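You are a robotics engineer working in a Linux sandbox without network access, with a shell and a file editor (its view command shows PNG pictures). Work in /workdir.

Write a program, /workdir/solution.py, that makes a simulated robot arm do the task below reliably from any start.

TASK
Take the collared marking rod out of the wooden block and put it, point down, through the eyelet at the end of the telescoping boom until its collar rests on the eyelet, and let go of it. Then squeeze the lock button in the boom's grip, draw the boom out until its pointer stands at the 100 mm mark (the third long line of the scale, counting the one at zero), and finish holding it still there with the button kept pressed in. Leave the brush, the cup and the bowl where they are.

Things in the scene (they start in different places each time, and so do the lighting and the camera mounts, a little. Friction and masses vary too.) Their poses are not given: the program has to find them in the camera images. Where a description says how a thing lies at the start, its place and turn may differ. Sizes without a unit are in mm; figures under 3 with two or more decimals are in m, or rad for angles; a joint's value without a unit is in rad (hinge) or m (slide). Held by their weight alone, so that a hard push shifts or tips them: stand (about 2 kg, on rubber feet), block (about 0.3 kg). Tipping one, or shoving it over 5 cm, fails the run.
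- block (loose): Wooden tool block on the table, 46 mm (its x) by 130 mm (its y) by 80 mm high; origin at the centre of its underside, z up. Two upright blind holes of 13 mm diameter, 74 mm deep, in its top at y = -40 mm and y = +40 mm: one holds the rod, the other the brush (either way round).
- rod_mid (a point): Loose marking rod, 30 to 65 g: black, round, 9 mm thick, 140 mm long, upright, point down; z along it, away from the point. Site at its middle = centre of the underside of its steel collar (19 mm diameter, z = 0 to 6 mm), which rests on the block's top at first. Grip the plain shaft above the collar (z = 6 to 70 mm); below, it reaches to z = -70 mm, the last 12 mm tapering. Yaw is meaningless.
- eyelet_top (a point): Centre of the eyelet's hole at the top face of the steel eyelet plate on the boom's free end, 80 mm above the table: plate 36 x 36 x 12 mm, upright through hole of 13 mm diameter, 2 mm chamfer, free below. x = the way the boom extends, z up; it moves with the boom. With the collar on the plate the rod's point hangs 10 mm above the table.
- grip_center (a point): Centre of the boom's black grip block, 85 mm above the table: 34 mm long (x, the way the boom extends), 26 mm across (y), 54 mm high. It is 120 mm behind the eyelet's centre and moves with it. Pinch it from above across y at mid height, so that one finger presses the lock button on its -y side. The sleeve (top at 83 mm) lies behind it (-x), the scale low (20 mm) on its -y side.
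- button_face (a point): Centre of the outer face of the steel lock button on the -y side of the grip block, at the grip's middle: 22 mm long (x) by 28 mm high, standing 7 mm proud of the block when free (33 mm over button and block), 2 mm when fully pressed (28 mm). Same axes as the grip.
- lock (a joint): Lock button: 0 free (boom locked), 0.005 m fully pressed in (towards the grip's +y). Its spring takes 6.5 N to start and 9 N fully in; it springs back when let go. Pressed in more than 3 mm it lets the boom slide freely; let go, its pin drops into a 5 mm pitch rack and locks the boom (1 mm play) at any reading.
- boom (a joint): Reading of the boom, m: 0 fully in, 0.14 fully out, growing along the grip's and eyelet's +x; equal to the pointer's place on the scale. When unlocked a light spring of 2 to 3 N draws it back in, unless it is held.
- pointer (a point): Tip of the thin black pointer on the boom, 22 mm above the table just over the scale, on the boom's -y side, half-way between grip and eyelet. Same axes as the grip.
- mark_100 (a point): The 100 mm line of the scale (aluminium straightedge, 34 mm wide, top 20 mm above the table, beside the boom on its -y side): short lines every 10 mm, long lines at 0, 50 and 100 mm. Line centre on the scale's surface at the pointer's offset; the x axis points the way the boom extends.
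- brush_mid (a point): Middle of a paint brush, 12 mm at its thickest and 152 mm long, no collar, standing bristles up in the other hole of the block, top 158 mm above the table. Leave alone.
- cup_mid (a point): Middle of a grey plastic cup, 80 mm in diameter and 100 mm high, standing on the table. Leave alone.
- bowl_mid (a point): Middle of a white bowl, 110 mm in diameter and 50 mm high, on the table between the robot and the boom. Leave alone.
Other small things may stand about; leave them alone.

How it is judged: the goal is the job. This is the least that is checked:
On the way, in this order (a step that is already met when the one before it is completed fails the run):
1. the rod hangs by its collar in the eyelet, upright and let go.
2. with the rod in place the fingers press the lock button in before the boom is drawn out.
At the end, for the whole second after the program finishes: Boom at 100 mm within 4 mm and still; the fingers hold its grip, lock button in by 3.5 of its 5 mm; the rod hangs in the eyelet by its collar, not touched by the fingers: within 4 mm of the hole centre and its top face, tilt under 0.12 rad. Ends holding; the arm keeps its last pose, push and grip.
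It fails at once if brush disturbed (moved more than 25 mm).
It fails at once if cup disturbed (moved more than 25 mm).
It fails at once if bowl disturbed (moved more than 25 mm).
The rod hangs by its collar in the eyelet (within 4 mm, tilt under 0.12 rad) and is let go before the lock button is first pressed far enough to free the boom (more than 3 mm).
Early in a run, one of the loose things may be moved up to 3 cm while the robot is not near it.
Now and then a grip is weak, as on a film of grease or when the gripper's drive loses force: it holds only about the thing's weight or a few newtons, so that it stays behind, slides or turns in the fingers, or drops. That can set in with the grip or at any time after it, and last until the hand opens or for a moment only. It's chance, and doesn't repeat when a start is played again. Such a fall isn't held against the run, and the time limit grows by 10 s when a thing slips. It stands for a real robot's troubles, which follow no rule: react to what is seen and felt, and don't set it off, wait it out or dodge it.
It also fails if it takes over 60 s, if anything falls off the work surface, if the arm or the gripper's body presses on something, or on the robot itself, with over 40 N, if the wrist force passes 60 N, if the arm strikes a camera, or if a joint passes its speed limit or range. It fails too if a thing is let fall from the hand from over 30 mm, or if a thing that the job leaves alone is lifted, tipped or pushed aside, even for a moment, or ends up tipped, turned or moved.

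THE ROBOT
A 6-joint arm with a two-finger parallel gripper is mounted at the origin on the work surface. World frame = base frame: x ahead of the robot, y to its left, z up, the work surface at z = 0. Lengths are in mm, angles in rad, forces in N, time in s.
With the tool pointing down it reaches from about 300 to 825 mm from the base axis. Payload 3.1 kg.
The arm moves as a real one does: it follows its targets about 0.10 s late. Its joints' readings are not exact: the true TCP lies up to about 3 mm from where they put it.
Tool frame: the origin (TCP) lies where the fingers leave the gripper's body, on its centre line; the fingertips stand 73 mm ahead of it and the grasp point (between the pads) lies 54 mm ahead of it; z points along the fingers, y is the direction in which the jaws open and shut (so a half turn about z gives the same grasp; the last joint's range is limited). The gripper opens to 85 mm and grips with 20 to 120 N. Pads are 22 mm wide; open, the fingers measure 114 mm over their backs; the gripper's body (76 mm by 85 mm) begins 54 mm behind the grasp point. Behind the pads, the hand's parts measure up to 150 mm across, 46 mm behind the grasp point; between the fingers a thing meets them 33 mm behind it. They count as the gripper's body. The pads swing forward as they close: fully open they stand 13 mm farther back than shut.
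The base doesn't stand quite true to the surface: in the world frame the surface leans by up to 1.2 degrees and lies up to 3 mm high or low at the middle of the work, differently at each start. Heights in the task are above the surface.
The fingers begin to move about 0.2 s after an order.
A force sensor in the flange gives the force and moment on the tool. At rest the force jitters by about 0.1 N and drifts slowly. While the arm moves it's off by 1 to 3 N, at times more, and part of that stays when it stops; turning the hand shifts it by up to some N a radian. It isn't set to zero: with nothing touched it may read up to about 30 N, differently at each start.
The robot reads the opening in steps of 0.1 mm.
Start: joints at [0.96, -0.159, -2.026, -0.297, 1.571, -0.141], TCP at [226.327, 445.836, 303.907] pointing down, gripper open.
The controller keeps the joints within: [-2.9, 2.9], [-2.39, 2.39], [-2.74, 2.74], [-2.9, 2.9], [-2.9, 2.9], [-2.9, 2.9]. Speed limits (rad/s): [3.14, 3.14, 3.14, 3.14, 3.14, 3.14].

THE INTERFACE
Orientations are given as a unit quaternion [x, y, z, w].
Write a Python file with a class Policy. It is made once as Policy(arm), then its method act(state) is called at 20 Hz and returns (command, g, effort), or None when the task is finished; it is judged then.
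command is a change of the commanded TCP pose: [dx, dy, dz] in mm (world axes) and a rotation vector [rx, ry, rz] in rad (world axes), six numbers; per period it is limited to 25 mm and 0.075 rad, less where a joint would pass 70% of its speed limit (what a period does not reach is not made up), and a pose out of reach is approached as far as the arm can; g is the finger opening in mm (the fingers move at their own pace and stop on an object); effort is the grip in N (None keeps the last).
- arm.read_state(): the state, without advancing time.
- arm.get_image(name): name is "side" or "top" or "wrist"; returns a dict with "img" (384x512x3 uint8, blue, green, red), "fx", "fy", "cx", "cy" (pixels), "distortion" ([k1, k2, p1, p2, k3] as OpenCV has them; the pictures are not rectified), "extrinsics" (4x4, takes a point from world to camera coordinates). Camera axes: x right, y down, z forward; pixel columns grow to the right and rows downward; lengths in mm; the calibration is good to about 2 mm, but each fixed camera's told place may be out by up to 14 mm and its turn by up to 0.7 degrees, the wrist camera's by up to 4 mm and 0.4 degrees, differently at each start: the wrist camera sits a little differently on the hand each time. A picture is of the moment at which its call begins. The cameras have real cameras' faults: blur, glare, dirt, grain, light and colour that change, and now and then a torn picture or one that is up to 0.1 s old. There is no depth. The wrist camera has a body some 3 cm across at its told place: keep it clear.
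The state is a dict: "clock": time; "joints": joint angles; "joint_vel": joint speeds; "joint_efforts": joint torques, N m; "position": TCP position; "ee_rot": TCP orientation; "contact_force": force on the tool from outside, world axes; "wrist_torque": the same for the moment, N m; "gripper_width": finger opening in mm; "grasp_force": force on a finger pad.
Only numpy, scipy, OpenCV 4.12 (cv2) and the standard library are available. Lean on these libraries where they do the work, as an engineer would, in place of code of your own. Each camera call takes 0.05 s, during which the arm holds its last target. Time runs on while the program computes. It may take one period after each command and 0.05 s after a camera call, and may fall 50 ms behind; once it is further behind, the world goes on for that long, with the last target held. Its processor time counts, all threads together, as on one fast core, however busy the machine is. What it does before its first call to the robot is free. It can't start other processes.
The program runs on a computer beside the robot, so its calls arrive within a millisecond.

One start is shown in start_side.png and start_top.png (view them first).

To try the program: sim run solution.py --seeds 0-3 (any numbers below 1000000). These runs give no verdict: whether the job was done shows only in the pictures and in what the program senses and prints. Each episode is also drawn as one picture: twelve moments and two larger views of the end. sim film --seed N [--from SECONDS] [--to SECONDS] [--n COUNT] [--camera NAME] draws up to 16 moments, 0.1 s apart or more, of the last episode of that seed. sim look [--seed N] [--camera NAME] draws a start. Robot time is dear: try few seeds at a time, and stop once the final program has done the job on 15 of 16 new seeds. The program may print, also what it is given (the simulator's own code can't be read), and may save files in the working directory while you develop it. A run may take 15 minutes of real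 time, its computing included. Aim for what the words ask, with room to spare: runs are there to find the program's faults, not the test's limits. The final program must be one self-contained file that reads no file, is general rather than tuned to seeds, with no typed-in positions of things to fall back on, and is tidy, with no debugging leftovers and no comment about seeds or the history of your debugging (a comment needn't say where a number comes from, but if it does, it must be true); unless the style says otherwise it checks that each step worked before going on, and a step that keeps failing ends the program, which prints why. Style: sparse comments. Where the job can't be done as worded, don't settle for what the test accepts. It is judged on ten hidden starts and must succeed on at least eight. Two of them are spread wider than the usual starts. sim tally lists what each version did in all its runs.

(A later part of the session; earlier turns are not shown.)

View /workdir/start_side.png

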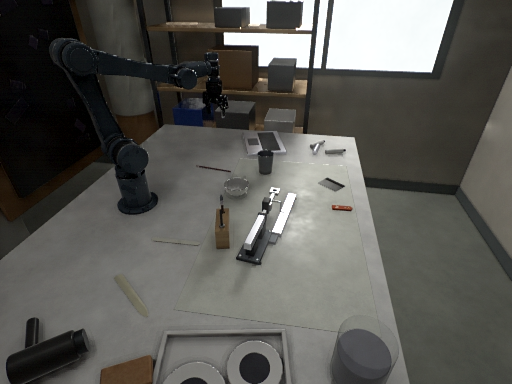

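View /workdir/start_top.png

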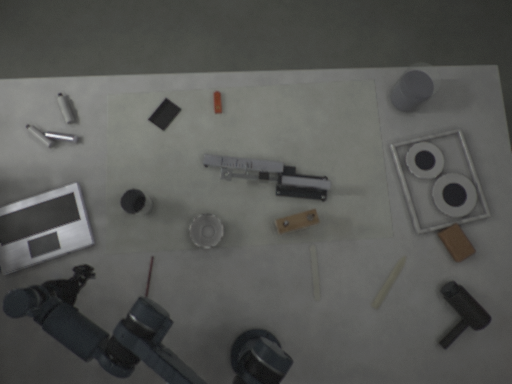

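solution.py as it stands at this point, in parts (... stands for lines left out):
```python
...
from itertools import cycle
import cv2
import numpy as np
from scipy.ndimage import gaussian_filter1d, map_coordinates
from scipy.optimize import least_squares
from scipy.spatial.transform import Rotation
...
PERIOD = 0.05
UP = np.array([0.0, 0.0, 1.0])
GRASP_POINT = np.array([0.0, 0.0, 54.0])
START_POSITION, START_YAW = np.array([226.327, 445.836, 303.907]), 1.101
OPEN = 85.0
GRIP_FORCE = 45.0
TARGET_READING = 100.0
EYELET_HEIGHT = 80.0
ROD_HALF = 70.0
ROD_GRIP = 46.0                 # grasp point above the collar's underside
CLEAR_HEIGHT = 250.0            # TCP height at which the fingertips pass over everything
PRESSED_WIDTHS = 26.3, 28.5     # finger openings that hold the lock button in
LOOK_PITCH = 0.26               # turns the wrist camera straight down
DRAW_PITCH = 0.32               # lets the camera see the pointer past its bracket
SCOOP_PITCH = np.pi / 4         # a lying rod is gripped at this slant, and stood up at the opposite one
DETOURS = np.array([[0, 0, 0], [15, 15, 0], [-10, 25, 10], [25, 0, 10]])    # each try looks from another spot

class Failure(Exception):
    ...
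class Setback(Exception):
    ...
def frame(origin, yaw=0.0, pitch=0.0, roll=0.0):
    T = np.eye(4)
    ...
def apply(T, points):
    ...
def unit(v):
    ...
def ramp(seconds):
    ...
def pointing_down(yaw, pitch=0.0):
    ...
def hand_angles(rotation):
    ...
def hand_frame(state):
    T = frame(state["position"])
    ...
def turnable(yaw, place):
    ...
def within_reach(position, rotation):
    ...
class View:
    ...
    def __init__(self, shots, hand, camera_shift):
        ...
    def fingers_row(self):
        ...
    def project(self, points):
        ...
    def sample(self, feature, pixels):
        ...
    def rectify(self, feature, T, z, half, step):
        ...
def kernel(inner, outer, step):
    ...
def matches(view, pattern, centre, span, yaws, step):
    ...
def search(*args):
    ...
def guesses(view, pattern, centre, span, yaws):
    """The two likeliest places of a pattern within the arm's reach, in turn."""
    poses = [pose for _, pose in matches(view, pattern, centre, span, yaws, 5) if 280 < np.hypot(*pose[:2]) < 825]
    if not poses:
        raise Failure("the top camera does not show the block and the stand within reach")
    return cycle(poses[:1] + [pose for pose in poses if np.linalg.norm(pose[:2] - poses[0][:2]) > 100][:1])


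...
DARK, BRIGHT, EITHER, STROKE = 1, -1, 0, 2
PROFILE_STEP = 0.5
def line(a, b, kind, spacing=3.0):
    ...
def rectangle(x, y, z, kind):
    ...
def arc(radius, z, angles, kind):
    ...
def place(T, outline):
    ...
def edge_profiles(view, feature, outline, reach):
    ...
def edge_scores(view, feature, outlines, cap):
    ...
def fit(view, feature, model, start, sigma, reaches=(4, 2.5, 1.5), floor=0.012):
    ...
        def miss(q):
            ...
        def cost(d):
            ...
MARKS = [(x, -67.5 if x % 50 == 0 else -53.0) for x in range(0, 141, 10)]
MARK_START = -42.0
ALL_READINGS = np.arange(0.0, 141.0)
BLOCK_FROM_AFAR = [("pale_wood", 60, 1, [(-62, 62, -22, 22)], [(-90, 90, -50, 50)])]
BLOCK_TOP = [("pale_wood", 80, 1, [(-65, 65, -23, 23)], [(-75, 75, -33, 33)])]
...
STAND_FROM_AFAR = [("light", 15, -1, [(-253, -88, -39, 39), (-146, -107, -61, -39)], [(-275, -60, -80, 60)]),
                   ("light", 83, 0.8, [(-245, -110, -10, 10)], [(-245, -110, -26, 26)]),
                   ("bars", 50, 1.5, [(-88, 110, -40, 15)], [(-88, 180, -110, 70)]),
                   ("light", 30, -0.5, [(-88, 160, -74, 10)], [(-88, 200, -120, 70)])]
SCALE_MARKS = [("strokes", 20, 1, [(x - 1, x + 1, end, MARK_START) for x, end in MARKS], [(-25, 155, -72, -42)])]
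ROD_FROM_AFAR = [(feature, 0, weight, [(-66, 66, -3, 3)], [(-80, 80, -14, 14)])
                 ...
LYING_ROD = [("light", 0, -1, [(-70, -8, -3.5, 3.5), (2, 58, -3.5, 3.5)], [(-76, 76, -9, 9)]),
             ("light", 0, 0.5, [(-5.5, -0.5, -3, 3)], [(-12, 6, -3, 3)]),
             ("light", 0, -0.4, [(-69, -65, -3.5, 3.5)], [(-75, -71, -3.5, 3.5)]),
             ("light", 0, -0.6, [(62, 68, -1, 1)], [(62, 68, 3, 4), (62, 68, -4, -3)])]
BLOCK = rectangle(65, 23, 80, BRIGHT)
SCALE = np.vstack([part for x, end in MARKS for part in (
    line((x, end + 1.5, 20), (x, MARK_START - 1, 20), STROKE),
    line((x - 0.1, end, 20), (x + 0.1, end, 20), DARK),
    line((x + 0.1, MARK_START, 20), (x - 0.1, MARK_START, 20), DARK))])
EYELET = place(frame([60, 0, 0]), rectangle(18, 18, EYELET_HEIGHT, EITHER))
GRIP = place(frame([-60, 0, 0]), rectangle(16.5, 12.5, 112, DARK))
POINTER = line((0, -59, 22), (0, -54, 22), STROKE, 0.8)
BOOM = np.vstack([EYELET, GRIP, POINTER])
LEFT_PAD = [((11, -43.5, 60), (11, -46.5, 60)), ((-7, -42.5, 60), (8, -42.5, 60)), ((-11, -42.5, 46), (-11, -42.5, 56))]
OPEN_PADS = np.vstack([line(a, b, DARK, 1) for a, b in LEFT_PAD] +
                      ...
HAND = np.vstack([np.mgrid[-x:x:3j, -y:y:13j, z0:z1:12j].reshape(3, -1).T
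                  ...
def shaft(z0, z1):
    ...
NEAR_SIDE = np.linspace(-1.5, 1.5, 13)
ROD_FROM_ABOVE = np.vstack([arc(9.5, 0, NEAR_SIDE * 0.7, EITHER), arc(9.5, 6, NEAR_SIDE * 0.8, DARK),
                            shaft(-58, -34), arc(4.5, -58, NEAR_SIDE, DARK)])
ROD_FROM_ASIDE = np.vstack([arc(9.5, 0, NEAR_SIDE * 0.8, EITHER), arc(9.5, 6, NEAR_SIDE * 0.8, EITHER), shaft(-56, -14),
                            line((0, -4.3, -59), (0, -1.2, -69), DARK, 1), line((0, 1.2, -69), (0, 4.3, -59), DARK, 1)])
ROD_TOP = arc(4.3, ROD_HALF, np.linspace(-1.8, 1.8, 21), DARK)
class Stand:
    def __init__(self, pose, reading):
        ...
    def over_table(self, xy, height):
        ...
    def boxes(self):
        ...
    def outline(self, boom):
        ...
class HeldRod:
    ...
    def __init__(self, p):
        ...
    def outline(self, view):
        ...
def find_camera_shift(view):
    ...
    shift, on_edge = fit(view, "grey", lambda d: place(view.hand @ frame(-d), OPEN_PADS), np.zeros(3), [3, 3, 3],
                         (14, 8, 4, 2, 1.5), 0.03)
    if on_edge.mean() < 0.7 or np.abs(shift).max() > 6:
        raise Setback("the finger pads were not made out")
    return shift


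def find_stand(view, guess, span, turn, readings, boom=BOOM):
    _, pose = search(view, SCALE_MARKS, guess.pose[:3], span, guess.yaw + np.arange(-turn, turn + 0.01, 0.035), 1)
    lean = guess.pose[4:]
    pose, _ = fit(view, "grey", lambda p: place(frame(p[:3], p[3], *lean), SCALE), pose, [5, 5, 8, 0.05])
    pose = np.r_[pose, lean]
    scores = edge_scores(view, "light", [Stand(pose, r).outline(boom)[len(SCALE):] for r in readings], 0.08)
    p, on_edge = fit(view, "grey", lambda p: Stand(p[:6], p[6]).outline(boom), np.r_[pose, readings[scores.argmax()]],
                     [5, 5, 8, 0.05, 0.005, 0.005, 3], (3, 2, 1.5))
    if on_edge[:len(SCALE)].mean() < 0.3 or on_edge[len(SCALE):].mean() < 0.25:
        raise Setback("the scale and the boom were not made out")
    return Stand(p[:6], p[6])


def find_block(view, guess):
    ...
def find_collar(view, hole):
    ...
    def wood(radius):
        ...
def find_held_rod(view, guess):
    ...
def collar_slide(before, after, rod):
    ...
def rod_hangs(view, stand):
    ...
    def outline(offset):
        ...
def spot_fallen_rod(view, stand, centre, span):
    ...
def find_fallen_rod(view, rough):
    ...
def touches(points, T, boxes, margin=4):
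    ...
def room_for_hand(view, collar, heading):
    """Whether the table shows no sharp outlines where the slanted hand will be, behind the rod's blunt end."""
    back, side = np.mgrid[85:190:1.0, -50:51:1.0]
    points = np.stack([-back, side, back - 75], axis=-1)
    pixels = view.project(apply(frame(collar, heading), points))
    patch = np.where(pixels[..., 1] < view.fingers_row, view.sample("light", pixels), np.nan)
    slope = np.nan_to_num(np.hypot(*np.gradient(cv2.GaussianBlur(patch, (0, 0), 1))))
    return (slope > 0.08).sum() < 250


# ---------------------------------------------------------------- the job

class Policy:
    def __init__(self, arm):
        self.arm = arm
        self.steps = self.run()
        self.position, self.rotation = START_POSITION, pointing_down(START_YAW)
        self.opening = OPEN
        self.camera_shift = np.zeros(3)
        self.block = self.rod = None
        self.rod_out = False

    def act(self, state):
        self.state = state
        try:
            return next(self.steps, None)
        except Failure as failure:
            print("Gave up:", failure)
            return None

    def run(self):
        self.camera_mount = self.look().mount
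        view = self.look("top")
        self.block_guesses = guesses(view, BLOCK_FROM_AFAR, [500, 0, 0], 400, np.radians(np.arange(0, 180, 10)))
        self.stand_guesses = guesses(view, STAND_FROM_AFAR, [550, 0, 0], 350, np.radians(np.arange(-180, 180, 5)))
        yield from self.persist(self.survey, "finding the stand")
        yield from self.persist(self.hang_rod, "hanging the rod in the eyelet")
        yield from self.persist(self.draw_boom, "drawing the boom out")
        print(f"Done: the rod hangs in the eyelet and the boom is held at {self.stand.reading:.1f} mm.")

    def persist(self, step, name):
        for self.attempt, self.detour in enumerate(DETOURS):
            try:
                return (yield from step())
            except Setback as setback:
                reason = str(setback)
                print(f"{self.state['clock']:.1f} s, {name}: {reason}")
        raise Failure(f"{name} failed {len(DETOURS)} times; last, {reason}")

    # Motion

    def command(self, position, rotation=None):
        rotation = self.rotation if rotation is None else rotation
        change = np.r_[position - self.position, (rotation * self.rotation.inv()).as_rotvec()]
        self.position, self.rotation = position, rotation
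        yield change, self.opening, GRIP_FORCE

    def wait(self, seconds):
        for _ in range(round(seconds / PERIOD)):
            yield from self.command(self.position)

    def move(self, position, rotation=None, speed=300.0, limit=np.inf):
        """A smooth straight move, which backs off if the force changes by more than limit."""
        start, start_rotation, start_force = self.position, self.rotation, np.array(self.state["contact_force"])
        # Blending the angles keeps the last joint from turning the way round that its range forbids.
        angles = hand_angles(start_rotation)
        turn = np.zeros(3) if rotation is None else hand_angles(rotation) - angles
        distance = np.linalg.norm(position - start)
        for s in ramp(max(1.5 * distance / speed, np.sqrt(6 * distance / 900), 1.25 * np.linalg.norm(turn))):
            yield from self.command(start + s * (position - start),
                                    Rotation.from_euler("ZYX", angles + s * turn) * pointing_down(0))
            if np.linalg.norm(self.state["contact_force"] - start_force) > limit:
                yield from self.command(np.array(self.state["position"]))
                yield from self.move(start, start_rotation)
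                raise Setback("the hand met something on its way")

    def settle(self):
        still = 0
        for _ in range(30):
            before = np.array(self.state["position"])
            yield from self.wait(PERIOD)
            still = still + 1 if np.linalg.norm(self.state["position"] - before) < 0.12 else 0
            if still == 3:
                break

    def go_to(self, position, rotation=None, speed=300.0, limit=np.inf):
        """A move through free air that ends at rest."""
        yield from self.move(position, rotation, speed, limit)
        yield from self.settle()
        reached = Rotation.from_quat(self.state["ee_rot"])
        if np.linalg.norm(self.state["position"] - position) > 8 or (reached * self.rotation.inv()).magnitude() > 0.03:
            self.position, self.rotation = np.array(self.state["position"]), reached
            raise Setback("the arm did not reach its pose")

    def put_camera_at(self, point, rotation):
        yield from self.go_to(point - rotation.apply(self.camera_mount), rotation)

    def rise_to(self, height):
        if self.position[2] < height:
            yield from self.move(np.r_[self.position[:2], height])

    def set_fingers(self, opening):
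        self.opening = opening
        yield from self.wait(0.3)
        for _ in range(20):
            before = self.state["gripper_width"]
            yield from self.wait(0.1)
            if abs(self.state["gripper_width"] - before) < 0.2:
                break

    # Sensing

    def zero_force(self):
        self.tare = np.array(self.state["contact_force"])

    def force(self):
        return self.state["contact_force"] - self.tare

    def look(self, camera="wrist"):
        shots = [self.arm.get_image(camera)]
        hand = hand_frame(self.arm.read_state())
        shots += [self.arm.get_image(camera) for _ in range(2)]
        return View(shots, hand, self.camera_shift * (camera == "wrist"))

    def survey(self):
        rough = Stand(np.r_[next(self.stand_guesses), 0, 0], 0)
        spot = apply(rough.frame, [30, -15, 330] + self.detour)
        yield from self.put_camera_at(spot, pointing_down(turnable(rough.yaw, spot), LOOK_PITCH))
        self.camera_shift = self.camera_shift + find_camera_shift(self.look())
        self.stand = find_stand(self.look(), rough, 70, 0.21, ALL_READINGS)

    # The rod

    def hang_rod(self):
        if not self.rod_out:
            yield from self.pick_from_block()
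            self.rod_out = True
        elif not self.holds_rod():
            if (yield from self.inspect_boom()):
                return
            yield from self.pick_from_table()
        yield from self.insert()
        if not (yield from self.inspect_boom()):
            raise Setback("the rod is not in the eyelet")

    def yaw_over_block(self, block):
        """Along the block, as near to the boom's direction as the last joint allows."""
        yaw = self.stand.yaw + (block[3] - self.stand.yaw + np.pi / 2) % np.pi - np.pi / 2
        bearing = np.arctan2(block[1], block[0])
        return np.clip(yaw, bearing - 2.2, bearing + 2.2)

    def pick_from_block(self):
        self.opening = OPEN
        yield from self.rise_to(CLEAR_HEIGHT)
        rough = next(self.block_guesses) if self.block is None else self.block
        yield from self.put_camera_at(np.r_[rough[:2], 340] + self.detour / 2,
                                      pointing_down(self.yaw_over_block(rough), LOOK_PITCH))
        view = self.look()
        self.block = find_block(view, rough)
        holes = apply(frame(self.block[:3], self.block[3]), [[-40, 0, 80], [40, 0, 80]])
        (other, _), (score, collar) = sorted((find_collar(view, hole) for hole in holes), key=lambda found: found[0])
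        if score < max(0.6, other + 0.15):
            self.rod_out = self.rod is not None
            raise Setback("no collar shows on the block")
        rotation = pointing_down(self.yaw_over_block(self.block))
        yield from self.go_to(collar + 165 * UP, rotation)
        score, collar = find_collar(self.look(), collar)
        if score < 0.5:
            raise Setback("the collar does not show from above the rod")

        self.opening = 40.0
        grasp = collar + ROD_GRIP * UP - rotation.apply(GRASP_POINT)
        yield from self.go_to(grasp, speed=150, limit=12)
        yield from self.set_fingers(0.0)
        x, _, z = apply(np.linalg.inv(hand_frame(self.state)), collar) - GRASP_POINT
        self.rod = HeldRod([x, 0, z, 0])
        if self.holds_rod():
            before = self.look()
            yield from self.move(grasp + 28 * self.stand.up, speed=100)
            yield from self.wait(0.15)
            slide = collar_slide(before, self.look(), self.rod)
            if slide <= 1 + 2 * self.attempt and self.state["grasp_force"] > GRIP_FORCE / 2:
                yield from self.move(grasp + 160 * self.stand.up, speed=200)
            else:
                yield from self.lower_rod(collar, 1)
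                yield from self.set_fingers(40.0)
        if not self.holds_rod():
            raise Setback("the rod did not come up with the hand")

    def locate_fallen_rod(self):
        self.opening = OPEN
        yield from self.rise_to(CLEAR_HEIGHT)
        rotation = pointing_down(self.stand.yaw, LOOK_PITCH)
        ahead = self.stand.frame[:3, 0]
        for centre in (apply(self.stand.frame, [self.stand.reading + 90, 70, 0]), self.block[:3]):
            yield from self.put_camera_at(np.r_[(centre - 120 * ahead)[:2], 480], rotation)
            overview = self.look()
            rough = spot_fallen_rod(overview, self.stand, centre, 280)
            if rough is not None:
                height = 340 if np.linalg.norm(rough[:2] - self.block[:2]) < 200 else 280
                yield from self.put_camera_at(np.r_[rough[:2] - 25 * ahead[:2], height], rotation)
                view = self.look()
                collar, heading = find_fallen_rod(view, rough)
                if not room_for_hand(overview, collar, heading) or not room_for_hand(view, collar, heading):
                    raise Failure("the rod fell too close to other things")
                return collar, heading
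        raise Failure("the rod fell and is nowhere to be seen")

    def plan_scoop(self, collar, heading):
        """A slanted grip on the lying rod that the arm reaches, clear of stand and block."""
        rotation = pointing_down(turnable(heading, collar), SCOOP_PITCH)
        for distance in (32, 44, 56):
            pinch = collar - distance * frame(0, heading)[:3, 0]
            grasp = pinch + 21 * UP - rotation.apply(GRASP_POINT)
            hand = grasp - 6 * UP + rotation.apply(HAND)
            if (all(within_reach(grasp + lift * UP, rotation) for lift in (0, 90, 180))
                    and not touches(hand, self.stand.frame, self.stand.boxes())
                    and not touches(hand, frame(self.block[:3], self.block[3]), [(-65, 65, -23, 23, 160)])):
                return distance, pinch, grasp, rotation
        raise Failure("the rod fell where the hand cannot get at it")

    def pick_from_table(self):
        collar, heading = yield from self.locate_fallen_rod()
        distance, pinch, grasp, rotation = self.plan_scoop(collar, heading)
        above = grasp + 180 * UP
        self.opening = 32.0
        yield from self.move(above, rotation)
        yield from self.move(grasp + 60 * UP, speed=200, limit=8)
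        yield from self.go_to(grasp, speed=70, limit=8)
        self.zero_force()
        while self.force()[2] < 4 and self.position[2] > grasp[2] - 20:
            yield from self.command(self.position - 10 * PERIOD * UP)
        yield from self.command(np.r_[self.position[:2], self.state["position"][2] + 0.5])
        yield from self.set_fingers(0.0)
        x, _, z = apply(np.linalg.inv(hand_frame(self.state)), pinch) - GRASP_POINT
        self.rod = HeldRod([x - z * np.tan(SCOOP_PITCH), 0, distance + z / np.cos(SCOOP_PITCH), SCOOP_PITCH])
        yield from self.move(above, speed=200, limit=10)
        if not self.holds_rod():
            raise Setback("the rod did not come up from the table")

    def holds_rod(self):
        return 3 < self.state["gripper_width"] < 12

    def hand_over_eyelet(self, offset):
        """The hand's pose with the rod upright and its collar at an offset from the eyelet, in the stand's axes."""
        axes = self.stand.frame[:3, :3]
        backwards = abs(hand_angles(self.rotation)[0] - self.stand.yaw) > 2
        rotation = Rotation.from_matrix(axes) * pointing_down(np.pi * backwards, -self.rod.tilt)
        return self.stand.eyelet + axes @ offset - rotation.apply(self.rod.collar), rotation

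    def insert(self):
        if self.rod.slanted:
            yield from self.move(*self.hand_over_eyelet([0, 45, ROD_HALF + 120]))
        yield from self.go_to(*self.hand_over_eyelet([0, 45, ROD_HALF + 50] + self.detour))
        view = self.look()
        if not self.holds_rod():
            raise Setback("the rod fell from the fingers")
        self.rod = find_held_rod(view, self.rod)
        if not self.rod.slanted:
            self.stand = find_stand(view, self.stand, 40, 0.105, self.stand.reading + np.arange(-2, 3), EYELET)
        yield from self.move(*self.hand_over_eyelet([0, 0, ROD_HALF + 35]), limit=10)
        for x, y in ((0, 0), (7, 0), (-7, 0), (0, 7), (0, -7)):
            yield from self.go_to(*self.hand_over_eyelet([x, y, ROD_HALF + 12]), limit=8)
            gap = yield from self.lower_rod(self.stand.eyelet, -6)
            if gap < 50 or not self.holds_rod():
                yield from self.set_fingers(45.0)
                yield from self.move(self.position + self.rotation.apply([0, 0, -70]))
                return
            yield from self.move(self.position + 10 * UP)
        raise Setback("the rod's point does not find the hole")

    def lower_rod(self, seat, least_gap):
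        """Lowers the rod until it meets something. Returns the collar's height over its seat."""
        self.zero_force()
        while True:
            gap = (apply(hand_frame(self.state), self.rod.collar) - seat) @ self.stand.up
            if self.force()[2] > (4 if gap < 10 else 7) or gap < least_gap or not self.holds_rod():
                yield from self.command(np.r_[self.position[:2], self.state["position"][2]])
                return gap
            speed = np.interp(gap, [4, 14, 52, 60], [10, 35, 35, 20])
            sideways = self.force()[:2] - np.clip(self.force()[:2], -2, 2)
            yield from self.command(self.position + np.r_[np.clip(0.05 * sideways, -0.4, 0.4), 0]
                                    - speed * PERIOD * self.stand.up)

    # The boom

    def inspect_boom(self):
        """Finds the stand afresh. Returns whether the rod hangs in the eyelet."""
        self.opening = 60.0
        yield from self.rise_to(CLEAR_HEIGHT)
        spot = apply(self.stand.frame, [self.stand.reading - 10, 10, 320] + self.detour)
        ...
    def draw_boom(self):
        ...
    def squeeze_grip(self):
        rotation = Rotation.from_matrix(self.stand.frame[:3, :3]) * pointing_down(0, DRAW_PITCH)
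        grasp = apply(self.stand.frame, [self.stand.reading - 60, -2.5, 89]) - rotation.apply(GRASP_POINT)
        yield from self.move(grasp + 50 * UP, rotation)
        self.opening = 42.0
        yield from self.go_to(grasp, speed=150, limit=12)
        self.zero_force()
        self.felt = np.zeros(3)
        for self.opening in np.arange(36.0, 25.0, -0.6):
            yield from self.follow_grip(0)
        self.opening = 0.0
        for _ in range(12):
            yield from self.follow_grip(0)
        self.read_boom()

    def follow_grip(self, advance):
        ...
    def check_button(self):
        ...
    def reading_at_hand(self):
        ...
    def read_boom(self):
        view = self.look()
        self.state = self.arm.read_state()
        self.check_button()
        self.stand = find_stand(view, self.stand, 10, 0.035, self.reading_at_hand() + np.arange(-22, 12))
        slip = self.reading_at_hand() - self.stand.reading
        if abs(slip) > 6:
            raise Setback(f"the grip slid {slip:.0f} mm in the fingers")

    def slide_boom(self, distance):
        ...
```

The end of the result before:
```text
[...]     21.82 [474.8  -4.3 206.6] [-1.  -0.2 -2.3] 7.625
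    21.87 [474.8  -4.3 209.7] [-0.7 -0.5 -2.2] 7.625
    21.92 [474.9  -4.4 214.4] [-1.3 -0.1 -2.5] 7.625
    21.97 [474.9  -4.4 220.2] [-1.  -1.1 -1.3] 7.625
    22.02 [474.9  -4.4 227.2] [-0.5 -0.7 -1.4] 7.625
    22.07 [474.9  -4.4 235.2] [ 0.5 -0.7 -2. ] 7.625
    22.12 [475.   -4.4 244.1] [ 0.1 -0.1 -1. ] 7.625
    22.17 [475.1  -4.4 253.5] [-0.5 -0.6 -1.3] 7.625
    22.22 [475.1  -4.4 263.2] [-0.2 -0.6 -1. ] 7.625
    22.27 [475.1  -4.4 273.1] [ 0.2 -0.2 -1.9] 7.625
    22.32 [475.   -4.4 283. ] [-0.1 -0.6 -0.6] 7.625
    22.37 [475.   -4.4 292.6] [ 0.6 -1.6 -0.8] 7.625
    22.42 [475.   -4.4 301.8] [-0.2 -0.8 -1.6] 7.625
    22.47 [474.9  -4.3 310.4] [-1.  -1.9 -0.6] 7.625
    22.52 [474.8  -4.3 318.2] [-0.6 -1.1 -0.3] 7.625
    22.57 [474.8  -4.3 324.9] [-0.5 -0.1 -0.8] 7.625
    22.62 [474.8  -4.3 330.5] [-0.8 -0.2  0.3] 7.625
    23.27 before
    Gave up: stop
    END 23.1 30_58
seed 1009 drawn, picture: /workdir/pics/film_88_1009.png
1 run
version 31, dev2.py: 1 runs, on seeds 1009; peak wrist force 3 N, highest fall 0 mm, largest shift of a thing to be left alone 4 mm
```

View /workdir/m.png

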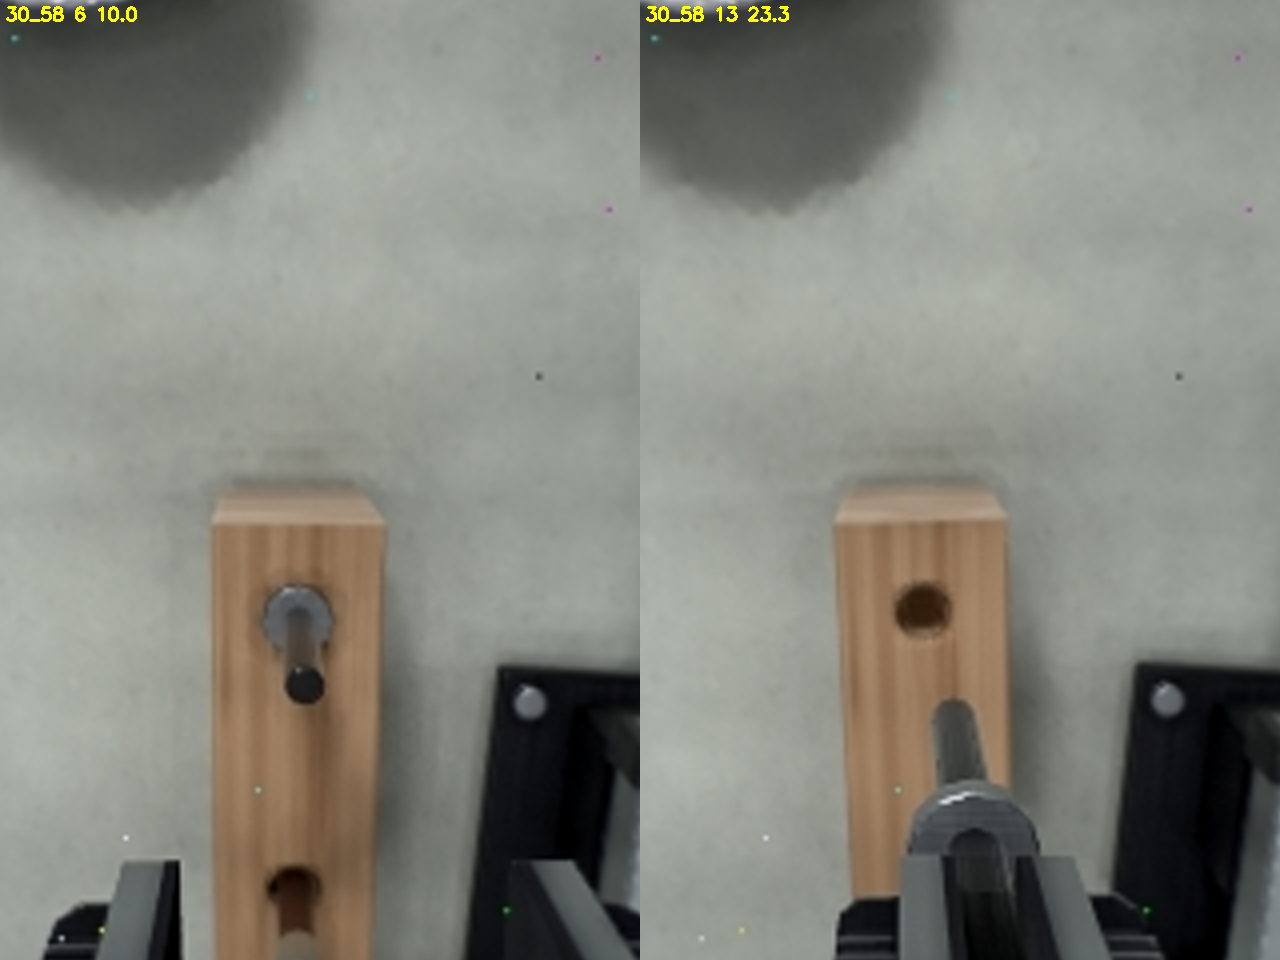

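```bash
cd /workdir && cat > exp.py <<'E'

def run(self):
    for P in ([476, -5, 260.], [400, 250, 260.]):
      P = np.array(P)
      yield from self.go_to(P + 60 * UP, pointing_down(1.57))
      for v0, acc, g, kp in ((4, 1, 0.0, 0), (4, 1, 0.3, 0), (4, 1, .3, .7), (4, .5, 0.3, 1.2), (4, 2, .3, .7)):
        yield from self.go_to(P, speed=150)
        yield from self.wait(0.5)
        start = np.array(self.state['position']); base = np.array(self.position); v = v0; tr = []
        while base[2] < P[2] + 28:
            drift = (self.state['position'] - start) * [1, 1, 0]
            base = base + v * PERIOD * UP - g * drift; v += acc
            yield from self.command(base - kp * drift)
            tr.append(self.state['position'] - start)
        for _ in range(8):
            drift = (self.state['position'] - start) * [1, 1, 0]
            base = base - g * drift
            yield from self.command(base - kp * drift)
            tr.append(self.state['position'] - start)
        tr = np.array(tr)
        print(v0, acc, g, kp, len(tr) * PERIOD, 'max', np.abs(tr[:, :2]).max(0)); print('  x', tr[::2, 0].round(1)); print('  z', tr[::2, 2].round(1))
Policy.run = run
E
cat work.py exp.py shim.py > dev2.py; sim run dev2.py --seeds 1009 | grep -v ' at '
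```

```text
seed 1009: ran (41.25 s)
  peaks (forces smoothed over 0.04 s; joint_speed as a share of its limit): {'wrist_N': 2.38, 'joint_speed': 0.32}
  printed:
    4 1 0.0 0 1.9500000000000002 max [1.39 0.23]
      x [-0.  -0.  -0.  -0.1 -0.9 -1.4 -0.7 -0.4 -0.2 -0.2 -0.1 -0.1 -0.  -0.  -0.  -0.   0.1 -0.  -0.  -0. ]
      z [-0.   0.  -0.  -0.1 -1.2 -0.8  2.5  5.1  7.5  9.9 12.3 14.8 17.4 20.2 23.2 26.3 29.3 29.4 29.4 29.4]
    4 1 0.3 0 1.9500000000000002 max [1.21 1.02]
      x [ 0.  -0.   0.  -0.  -0.9 -1.1  0.1  0.8  0.7  0.4  0.1 -0.  -0.1 -0.   0.   0.   0.2 -0.  -0.  -0. ]
      z [ 0.  -0.   0.  -0.  -1.2 -0.8  2.4  5.1  7.5  9.9 12.3 14.8 17.4 20.2 23.2 26.4 29.4 29.5 29.5 29.5]
    4 1 0.3 0.7 1.9500000000000002 max [1.08 0.33]
      x [ 0.   0.   0.  -0.1 -0.9 -0.7  0.6  0.3  0.1  0.2  0.2  0.1  0.1  0.1  0.   0.   0.2 -0.  -0.1 -0.1]
      z [-0.   0.   0.  -0.  -1.2 -0.5  2.5  4.9  7.5  9.9 12.3 14.8 17.4 20.2 23.2 26.4 29.4 29.5 29.6 29.6]
    4 0.5 0.3 1.2 2.45 max [0.89 0.31]
      x [-0.  -0.   0.   0.  -0.6 -0.9  0.5  0.3 -0.3  0.2  0.3 -0.1  0.2  0.1 -0.1  0.1  0.  -0.   0.1  0.  -0.   0.2 -0.  -0.1 -0.1]
      z [-0.  -0.   0.   0.  -0.8 -1.1  1.6  2.4  4.4  5.7  7.4  9.2 10.9 12.5 14.3 16.1 18.  20.  22.  24.2 26.5 28.6 28.8 28.8 28.8]
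    4 2 0.3 0.7 1.55 max [1.22 0.37]
      x [-0.  -0.  -0.  -0.4 -1.2  0.2  0.6  0.   0.1  0.2  0.1  0.1  0.3 -0.  -0.1 -0. ]
      z [-0.  -0.  -0.  -0.5 -1.5  1.9  5.9  9.5 13.3 17.  21.1 25.5 29.7 30.  30.1 30.1]
    4 1 0.0 0 1.9500000000000002 max [1.23 0.54]
      x [ 0.  -0.   0.  -0.  -0.8 -1.2 -0.6 -0.4 -0.2 -0.1 -0.1 -0.1 -0.  -0.  -0.  -0.   0.1 -0.  -0.  -0. ]
      z [-0.  -0.  -0.  -0.  -1.2 -0.7  2.5  5.1  7.6  9.9 12.3 14.8 17.4 20.2 23.2 26.3 29.3 29.4 29.4 29.4]
    4 1 0.3 0 1.9500000000000002 max [1.12 0.48]
      x [ 0.   0.  -0.  -0.1 -0.8 -1.   0.2  0.7  0.6  0.3  0.  -0.1 -0.1 -0.1 -0.   0.1  0.3  0.2  0.1  0.1]
      z [-0.  -0.  -0.  -0.1 -1.2 -0.8  2.5  5.1  7.5  9.9 12.3 14.8 17.4 20.2 23.2 26.4 29.3 29.5 29.5 29.5]
    4 1 0.3 0.7 1.9500000000000002 max [1.02 0.41]
      x [-0.  -0.  -0.  -0.1 -0.8 -0.6  0.7  0.3  0.1  0.3  0.2  0.1  0.1  0.1 -0.1 -0.1  0.  -0.2 -0.2 -0.2]
      z [-0.  -0.   0.  -0.1 -1.2 -0.4  2.5  4.9  7.5  9.9 12.3 14.7 17.4 20.2 23.2 26.4 29.3 29.5 29.5 29.5]
    4 0.5 0.3 1.2 2.45 max [0.82 0.35]
      x [-0.   0.   0.   0.  -0.5 -0.8  0.5  0.2 -0.2  0.2  0.2 -0.1  0.2  0.1 -0.1  0.1  0.  -0.   0.1 -0.   0.   0.1 -0.  -0.1 -0. ]
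      z [-0.   0.  -0.   0.  -0.8 -1.1  1.7  2.5  4.3  5.7  7.5  9.2 10.9 12.5 14.3 16.1 18.  20.  22.  24.2 26.5 28.6 28.8 28.8 28.8]
    4 2 0.3 0.7 1.55 max [1.14 0.47]
      x [ 0.  -0.  -0.  -0.4 -1.1  0.2  0.6  0.   0.1  0.2  0.1  0.1  0.3 -0.1 -0.2 -0.2]
      z [-0.  -0.  -0.  -0.5 -1.5  2.   5.9  9.6 13.3 17.  21.1 25.5 29.7 30.  30.  30.1]
    END 40.0 30_58
seed 1009 drawn, picture: /workdir/pics/film_89_1009.png
1 run
```

```bash
cd /workdir && cp work.py work_v24.py && python3 - <<'E'
s=open('work.py').read()
def rep(a,b):
    global s
    assert s.count(a)==1,(s.count(a),a)
    s=s.replace(a,b)
rep('''    """The two likeliest places of a pattern within the arm's reach, in turn."""''',
    '''    """The two likeliest places of a pattern within the arm's reach, each offered twice."""''')
rep('''    return cycle(poses[:1] + [pose for pose in poses if np.linalg.norm(pose[:2] - poses[0][:2]) > 100][:1])''',
    '''    elsewhere = [pose for pose in poses if np.linalg.norm(pose[:2] - poses[0][:2]) > 100]
    return cycle(2 * poses[:1] + 2 * elsewhere[:1])''')
rep('''def find_stand(view, guess, span, turn, readings, boom=BOOM):
''','''def find_stand(view, guess, span, turn, readings, boom=BOOM, least=(0.55, 0.4)):
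    """The stand near a guess. At least the given shares of the scale's and the boom's outlines must show."""
''')
rep('''< 0.3 or on_edge[len(SCALE):].mean() < 0.25:''','''< least[0] or on_edge[len(SCALE):].mean() < least[1]:''')
rep('''self.reading_at_hand() + np.arange(-22, 12))''','''self.reading_at_hand() + np.arange(-22, 12),
                                least=(0.35, 0.25))''')
rep('''ROD_GRIP = 46.0 ''','''ROD_GRIP = 48.0 ''')
rep('''        yield from self.go_to(grasp, speed=150, limit=12)
        yield from self.set_fingers(0.0)
        x, _, z = apply(np.linalg.inv(hand_frame(self.state)), collar)''',
'''        # The hand swerves when its joints reverse, which would drag the block, so they reverse before the grip.
        yield from self.move(grasp - 3 * UP, speed=150, limit=12)
        yield from self.wait(0.2)
        yield from self.go_to(grasp, speed=8)
        yield from self.set_fingers(0.0)
        x, _, z = apply(np.linalg.inv(hand_frame(self.state)), collar)''')
rep('''grasp + 28 * self.stand.up, speed=100)''','''grasp + 28 * self.stand.up, speed=45)''')
rep('''grasp + 160 * self.stand.up, speed=200)''','''grasp + 160 * self.stand.up, speed=150)''')
rep('''            self.stand = find_stand(view, self.stand, 40, 0.105, self.stand.reading + np.arange(-2, 3), EYELET)''',
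'''            readings = ALL_READINGS if self.attempt else self.stand.reading + np.arange(-2, 3)
            self.stand = find_stand(view, self.stand, 40, 0.105, readings, EYELET)''')
rep('''            gap = yield from self.lower_rod(self.stand.eyelet, -6)
''','''            gap = yield from self.lower_rod(self.stand.eyelet, -OVERRUN)
''')
rep('''            if gap < 50 or not self.holds_rod():
''','''            if gap < -OVERRUN and self.grips_firmly() and not (yield from self.feel_hole()):
                yield from self.move(self.position + (ROD_HALF + 30) * self.stand.up, speed=150)
                raise Setback("the rod went down beside the eyelet")
            if gap < 50 or not self.holds_rod():
''')
rep('''self.state["grasp_force"] > GRIP_FORCE / 2:''','''self.grips_firmly():''')
rep('''    def hand_over_eyelet(''','''    def grips_firmly(self):
        return self.state["grasp_force"] > GRIP_FORCE / 2

    def hand_over_eyelet(''')
rep('''    # The boom
''','''    def feel_hole(self):
        """Whether the lowered rod meets a wall to both sides."""
        middle, walls = self.position, 0
        for side in np.outer([1, -1], self.stand.frame[:3, 1]):
            self.zero_force()
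            for distance in np.arange(0.4, 8, 0.4):
                yield from self.command(middle + distance * side)
                if self.force() @ side < -3.5:
                    walls += 1
                    break
            yield from self.go_to(middle, speed=20)
        return walls == 2

    # The boom
''')
rep('''CLEAR_HEIGHT =''','''OVERRUN = 6.0                   # how far past its seat the collar is lowered in search of it
CLEAR_HEIGHT =''')
rep('''            if (all(within_reach(grasp + lift * UP, rotation) for lift in (0, 90, 180))
''','''            back = grasp - rotation.apply(60 * UP)
            if (all(within_reach(start + lift * UP, rotation) for start in (grasp, back) for lift in (0, 90, 180))
''')
rep('''return distance, pinch, grasp, rotation
''','''return distance, pinch, grasp, back, rotation
''')
rep('''distance, pinch, grasp, rotation = self.plan_scoop(collar, heading)
        above = grasp + 180 * UP
''','''distance, pinch, grasp, back, rotation = self.plan_scoop(collar, heading)
''')
rep('''self.move(above, rotation)''','''self.move(grasp + 180 * UP, rotation)''')
rep('''        yield from self.move(above, speed=200, limit=10)
''','''        # Backing out first frees a point that lies under the boom.
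        yield from self.move(back, speed=150, limit=10)
        yield from self.move(back + 140 * UP, speed=200, limit=10)
''')
open('work.py','w').write(s)
E
cat > exp.py <<'E'

_lr = Policy.lower_rod
_ho = Policy.hand_over_eyelet
def ho(self, offset):
    if self.attempt == 0 and offset[1] != 45: offset = np.add(offset, [28, 0, 0])
    return _ho(self, offset)
Policy.hand_over_eyelet = ho
def lr(self, seat, least):
    if self.attempt == 1 and least < 0:
        yield from _lr(self, seat, 6); return -7
    return (yield from _lr(self, seat, least))
Policy.lower_rod = lr
_fh = Policy.feel_hole
def fh(self):
    r = yield from _fh(self); LOG('feel', None, None, None, r); return r
Policy.feel_hole = fh
def db(self):
    raise Failure('stop')
    yield
Policy.draw_boom = db
E
cat work.py exp.py shim.py > dev2.py; sim run dev2.py --seeds 1009,1010 | grep -v ' at '; sim tally | tail -1
```

```text
seed 1009: ran (27.2 s, 0.8 s of it while the program computed)
  peaks (forces smoothed over 0.04 s; joint_speed as a share of its limit): {'wrist_N': 3.04, 'joint_speed': 0.26}
  printed:
     4.49 shift [ 0.96  1.79 -0.29] 0.89
     4.79 stand [589.94  52.58   2.37] [87.04 -0.04 -0.32] 54.44 0.99 0.89 0.87
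     7.09 block [476.08 -43.63  -2.25   1.57] 1.0
     7.09 collar 0.25 [ 2.53 -3.71] 0.33
     7.09 collar 0.93 [-0.06  0.62] 1.0
     8.49 collar 0.93 [-0.27 -1.56] 1.0
    11.29 gripped 0.08 47.97 7.62 44.76
    12.69 slid [ 5 24] 0.91
    16.02 held [ 0.03  0.06 45.89] 1.48 0.19 0.95
    16.10 stand [588.74  53.11   3.36] [86.81 -0.59 -0.85] 56.05 0.87 0.88 0.95
    21.70 lowered -6.41 [ 1.17 -0.2   0.81] 7.62 44.65
    Traceback (most recent call last):
      File "/workdir/dev2.py", line 899, in _a
        try: r = _act(s, state)
                 ~~~~^^^^^^^^^^
      File "/workdir/dev2.py", line 485, in act
        return next(self.steps, None)
      File "/workdir/dev2.py", line 496, in run
        yield from self.persist(self.hang_rod, "hanging the rod in the eyelet")
      File "/workdir/dev2.py", line 503, in persist
        return (yield from step())
                ^^^^^^^^^^^^^^^^^
      File "/workdir/dev2.py", line 602, in hang_rod
        yield from self.insert()
      File "/workdir/dev2.py", line 738, in insert
        if gap < -OVERRUN and self.grips_firmly() and not (yield from self.feel_hole()):
                                                           ^^^^^^^^^^^^^^^^^^^^^^^^^^^
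      File "/workdir/dev2.py", line 873, in fh
        r = yield from _fh(self); LOG('feel', None, None, None, r); return r
                                  ~~~^^^^^^^^^^^^^^^^^^^^^^^^^^^^^
      File "/workdir/dev2.py", line 886, in LOG
        print(f"{t:5.2f}", tag, *[np.round(x, 2) if not isinstance(x, (str, type(None))) else x for x in a])
                                  ~~~~~~~~^^^^^^
    numpy._core._exceptions._UFuncOutputCastingError: Cannot cast ufunc 'multiply' output from dtype('float64') to dtype('bool') with casting rule 'same_kind'
    
    END 25.9 30_58
seed 1010: ran (27.86 s, 1.01 s of it while the program computed)
  peaks (forces smoothed over 0.04 s; joint_speed as a share of its limit): {'wrist_N': 6.1, 'joint_speed': 0.33}
  printed:
     3.98 shift [-0.19 -1.11 -2.39] 0.89
     4.38 stand [559.47  61.67  -3.61] [109.93  -0.06  -0.11] 49.54 0.3 0.43 0.98
    3.8 s, finding the stand: the scale and the boom were not made out
     5.83 shift [-0.01 -0.   -0.01] 0.89
     6.08 stand [560.02  89.77   3.86] [109.42  -0.07  -0.66] 24.6 1.0 0.93 0.78
     8.08 block [425.09 -45.11   1.44   1.61] 1.0
     8.08 collar 0.88 [ 0.5  -0.98] 0.83
     8.08 collar 0.12 [-3.2   3.04] 0.33
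     9.53 collar 0.88 [-0.03 -0.1 ] 0.79
    12.28 gripped 0.09 47.94 7.62 44.74
    13.68 slid [ 5 24] 0.87
    17.12 held [-0.03 -0.34 44.64] 1.12 0.17 0.85
    17.21 stand [559.55  89.92   3.44] [109.49  -0.25  -1.24] 23.48 0.89 0.81 0.94
    22.76 lowered -6.41 [0.43 0.14 1.01] 7.62 44.81
    Traceback (most recent call last):
      File "/workdir/dev2.py", line 899, in _a
        try: r = _act(s, state)
                 ~~~~^^^^^^^^^^
      File "/workdir/dev2.py", line 485, in act
        return next(self.steps, None)
      File "/workdir/dev2.py", line 496, in run
        yield from self.persist(self.hang_rod, "hanging the rod in the eyelet")
      File "/workdir/dev2.py", line 503, in persist
        return (yield from step())
                ^^^^^^^^^^^^^^^^^
      File "/workdir/dev2.py", line 602, in hang_rod
        yield from self.insert()
      File "/workdir/dev2.py", line 738, in insert
        if gap < -OVERRUN and self.grips_firmly() and not (yield from self.feel_hole()):
                                                           ^^^^^^^^^^^^^^^^^^^^^^^^^^^
      File "/workdir/dev2.py", line 873, in fh
        r = yield from _fh(self); LOG('feel', None, None, None, r); return r
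                                  ~~~^^^^^^^^^^^^^^^^^^^^^^^^^^^^^
      File "/workdir/dev2.py", line 886, in LOG
        print(f"{t:5.2f}", tag, *[np.round(x, 2) if not isinstance(x, (str, type(None))) else x for x in a])
                                  ~~~~~~~~^^^^^^
    numpy._core._exceptions._UFuncOutputCastingError: Cannot cast ufunc 'multiply' output from dtype('float64') to dtype('bool') with casting rule 'same_kind'
    
    END 26.6 39_27
seed 1009 drawn, picture: /workdir/pics/film_91_1009.png
seed 1010 drawn, picture: /workdir/pics/film_91_1010.png
2 run
version 33, dev2.py: 2 runs, on seeds 1009-1010; peak wrist force 6 N, highest fall 0 mm, largest shift of a thing to be left alone 0 mm
```

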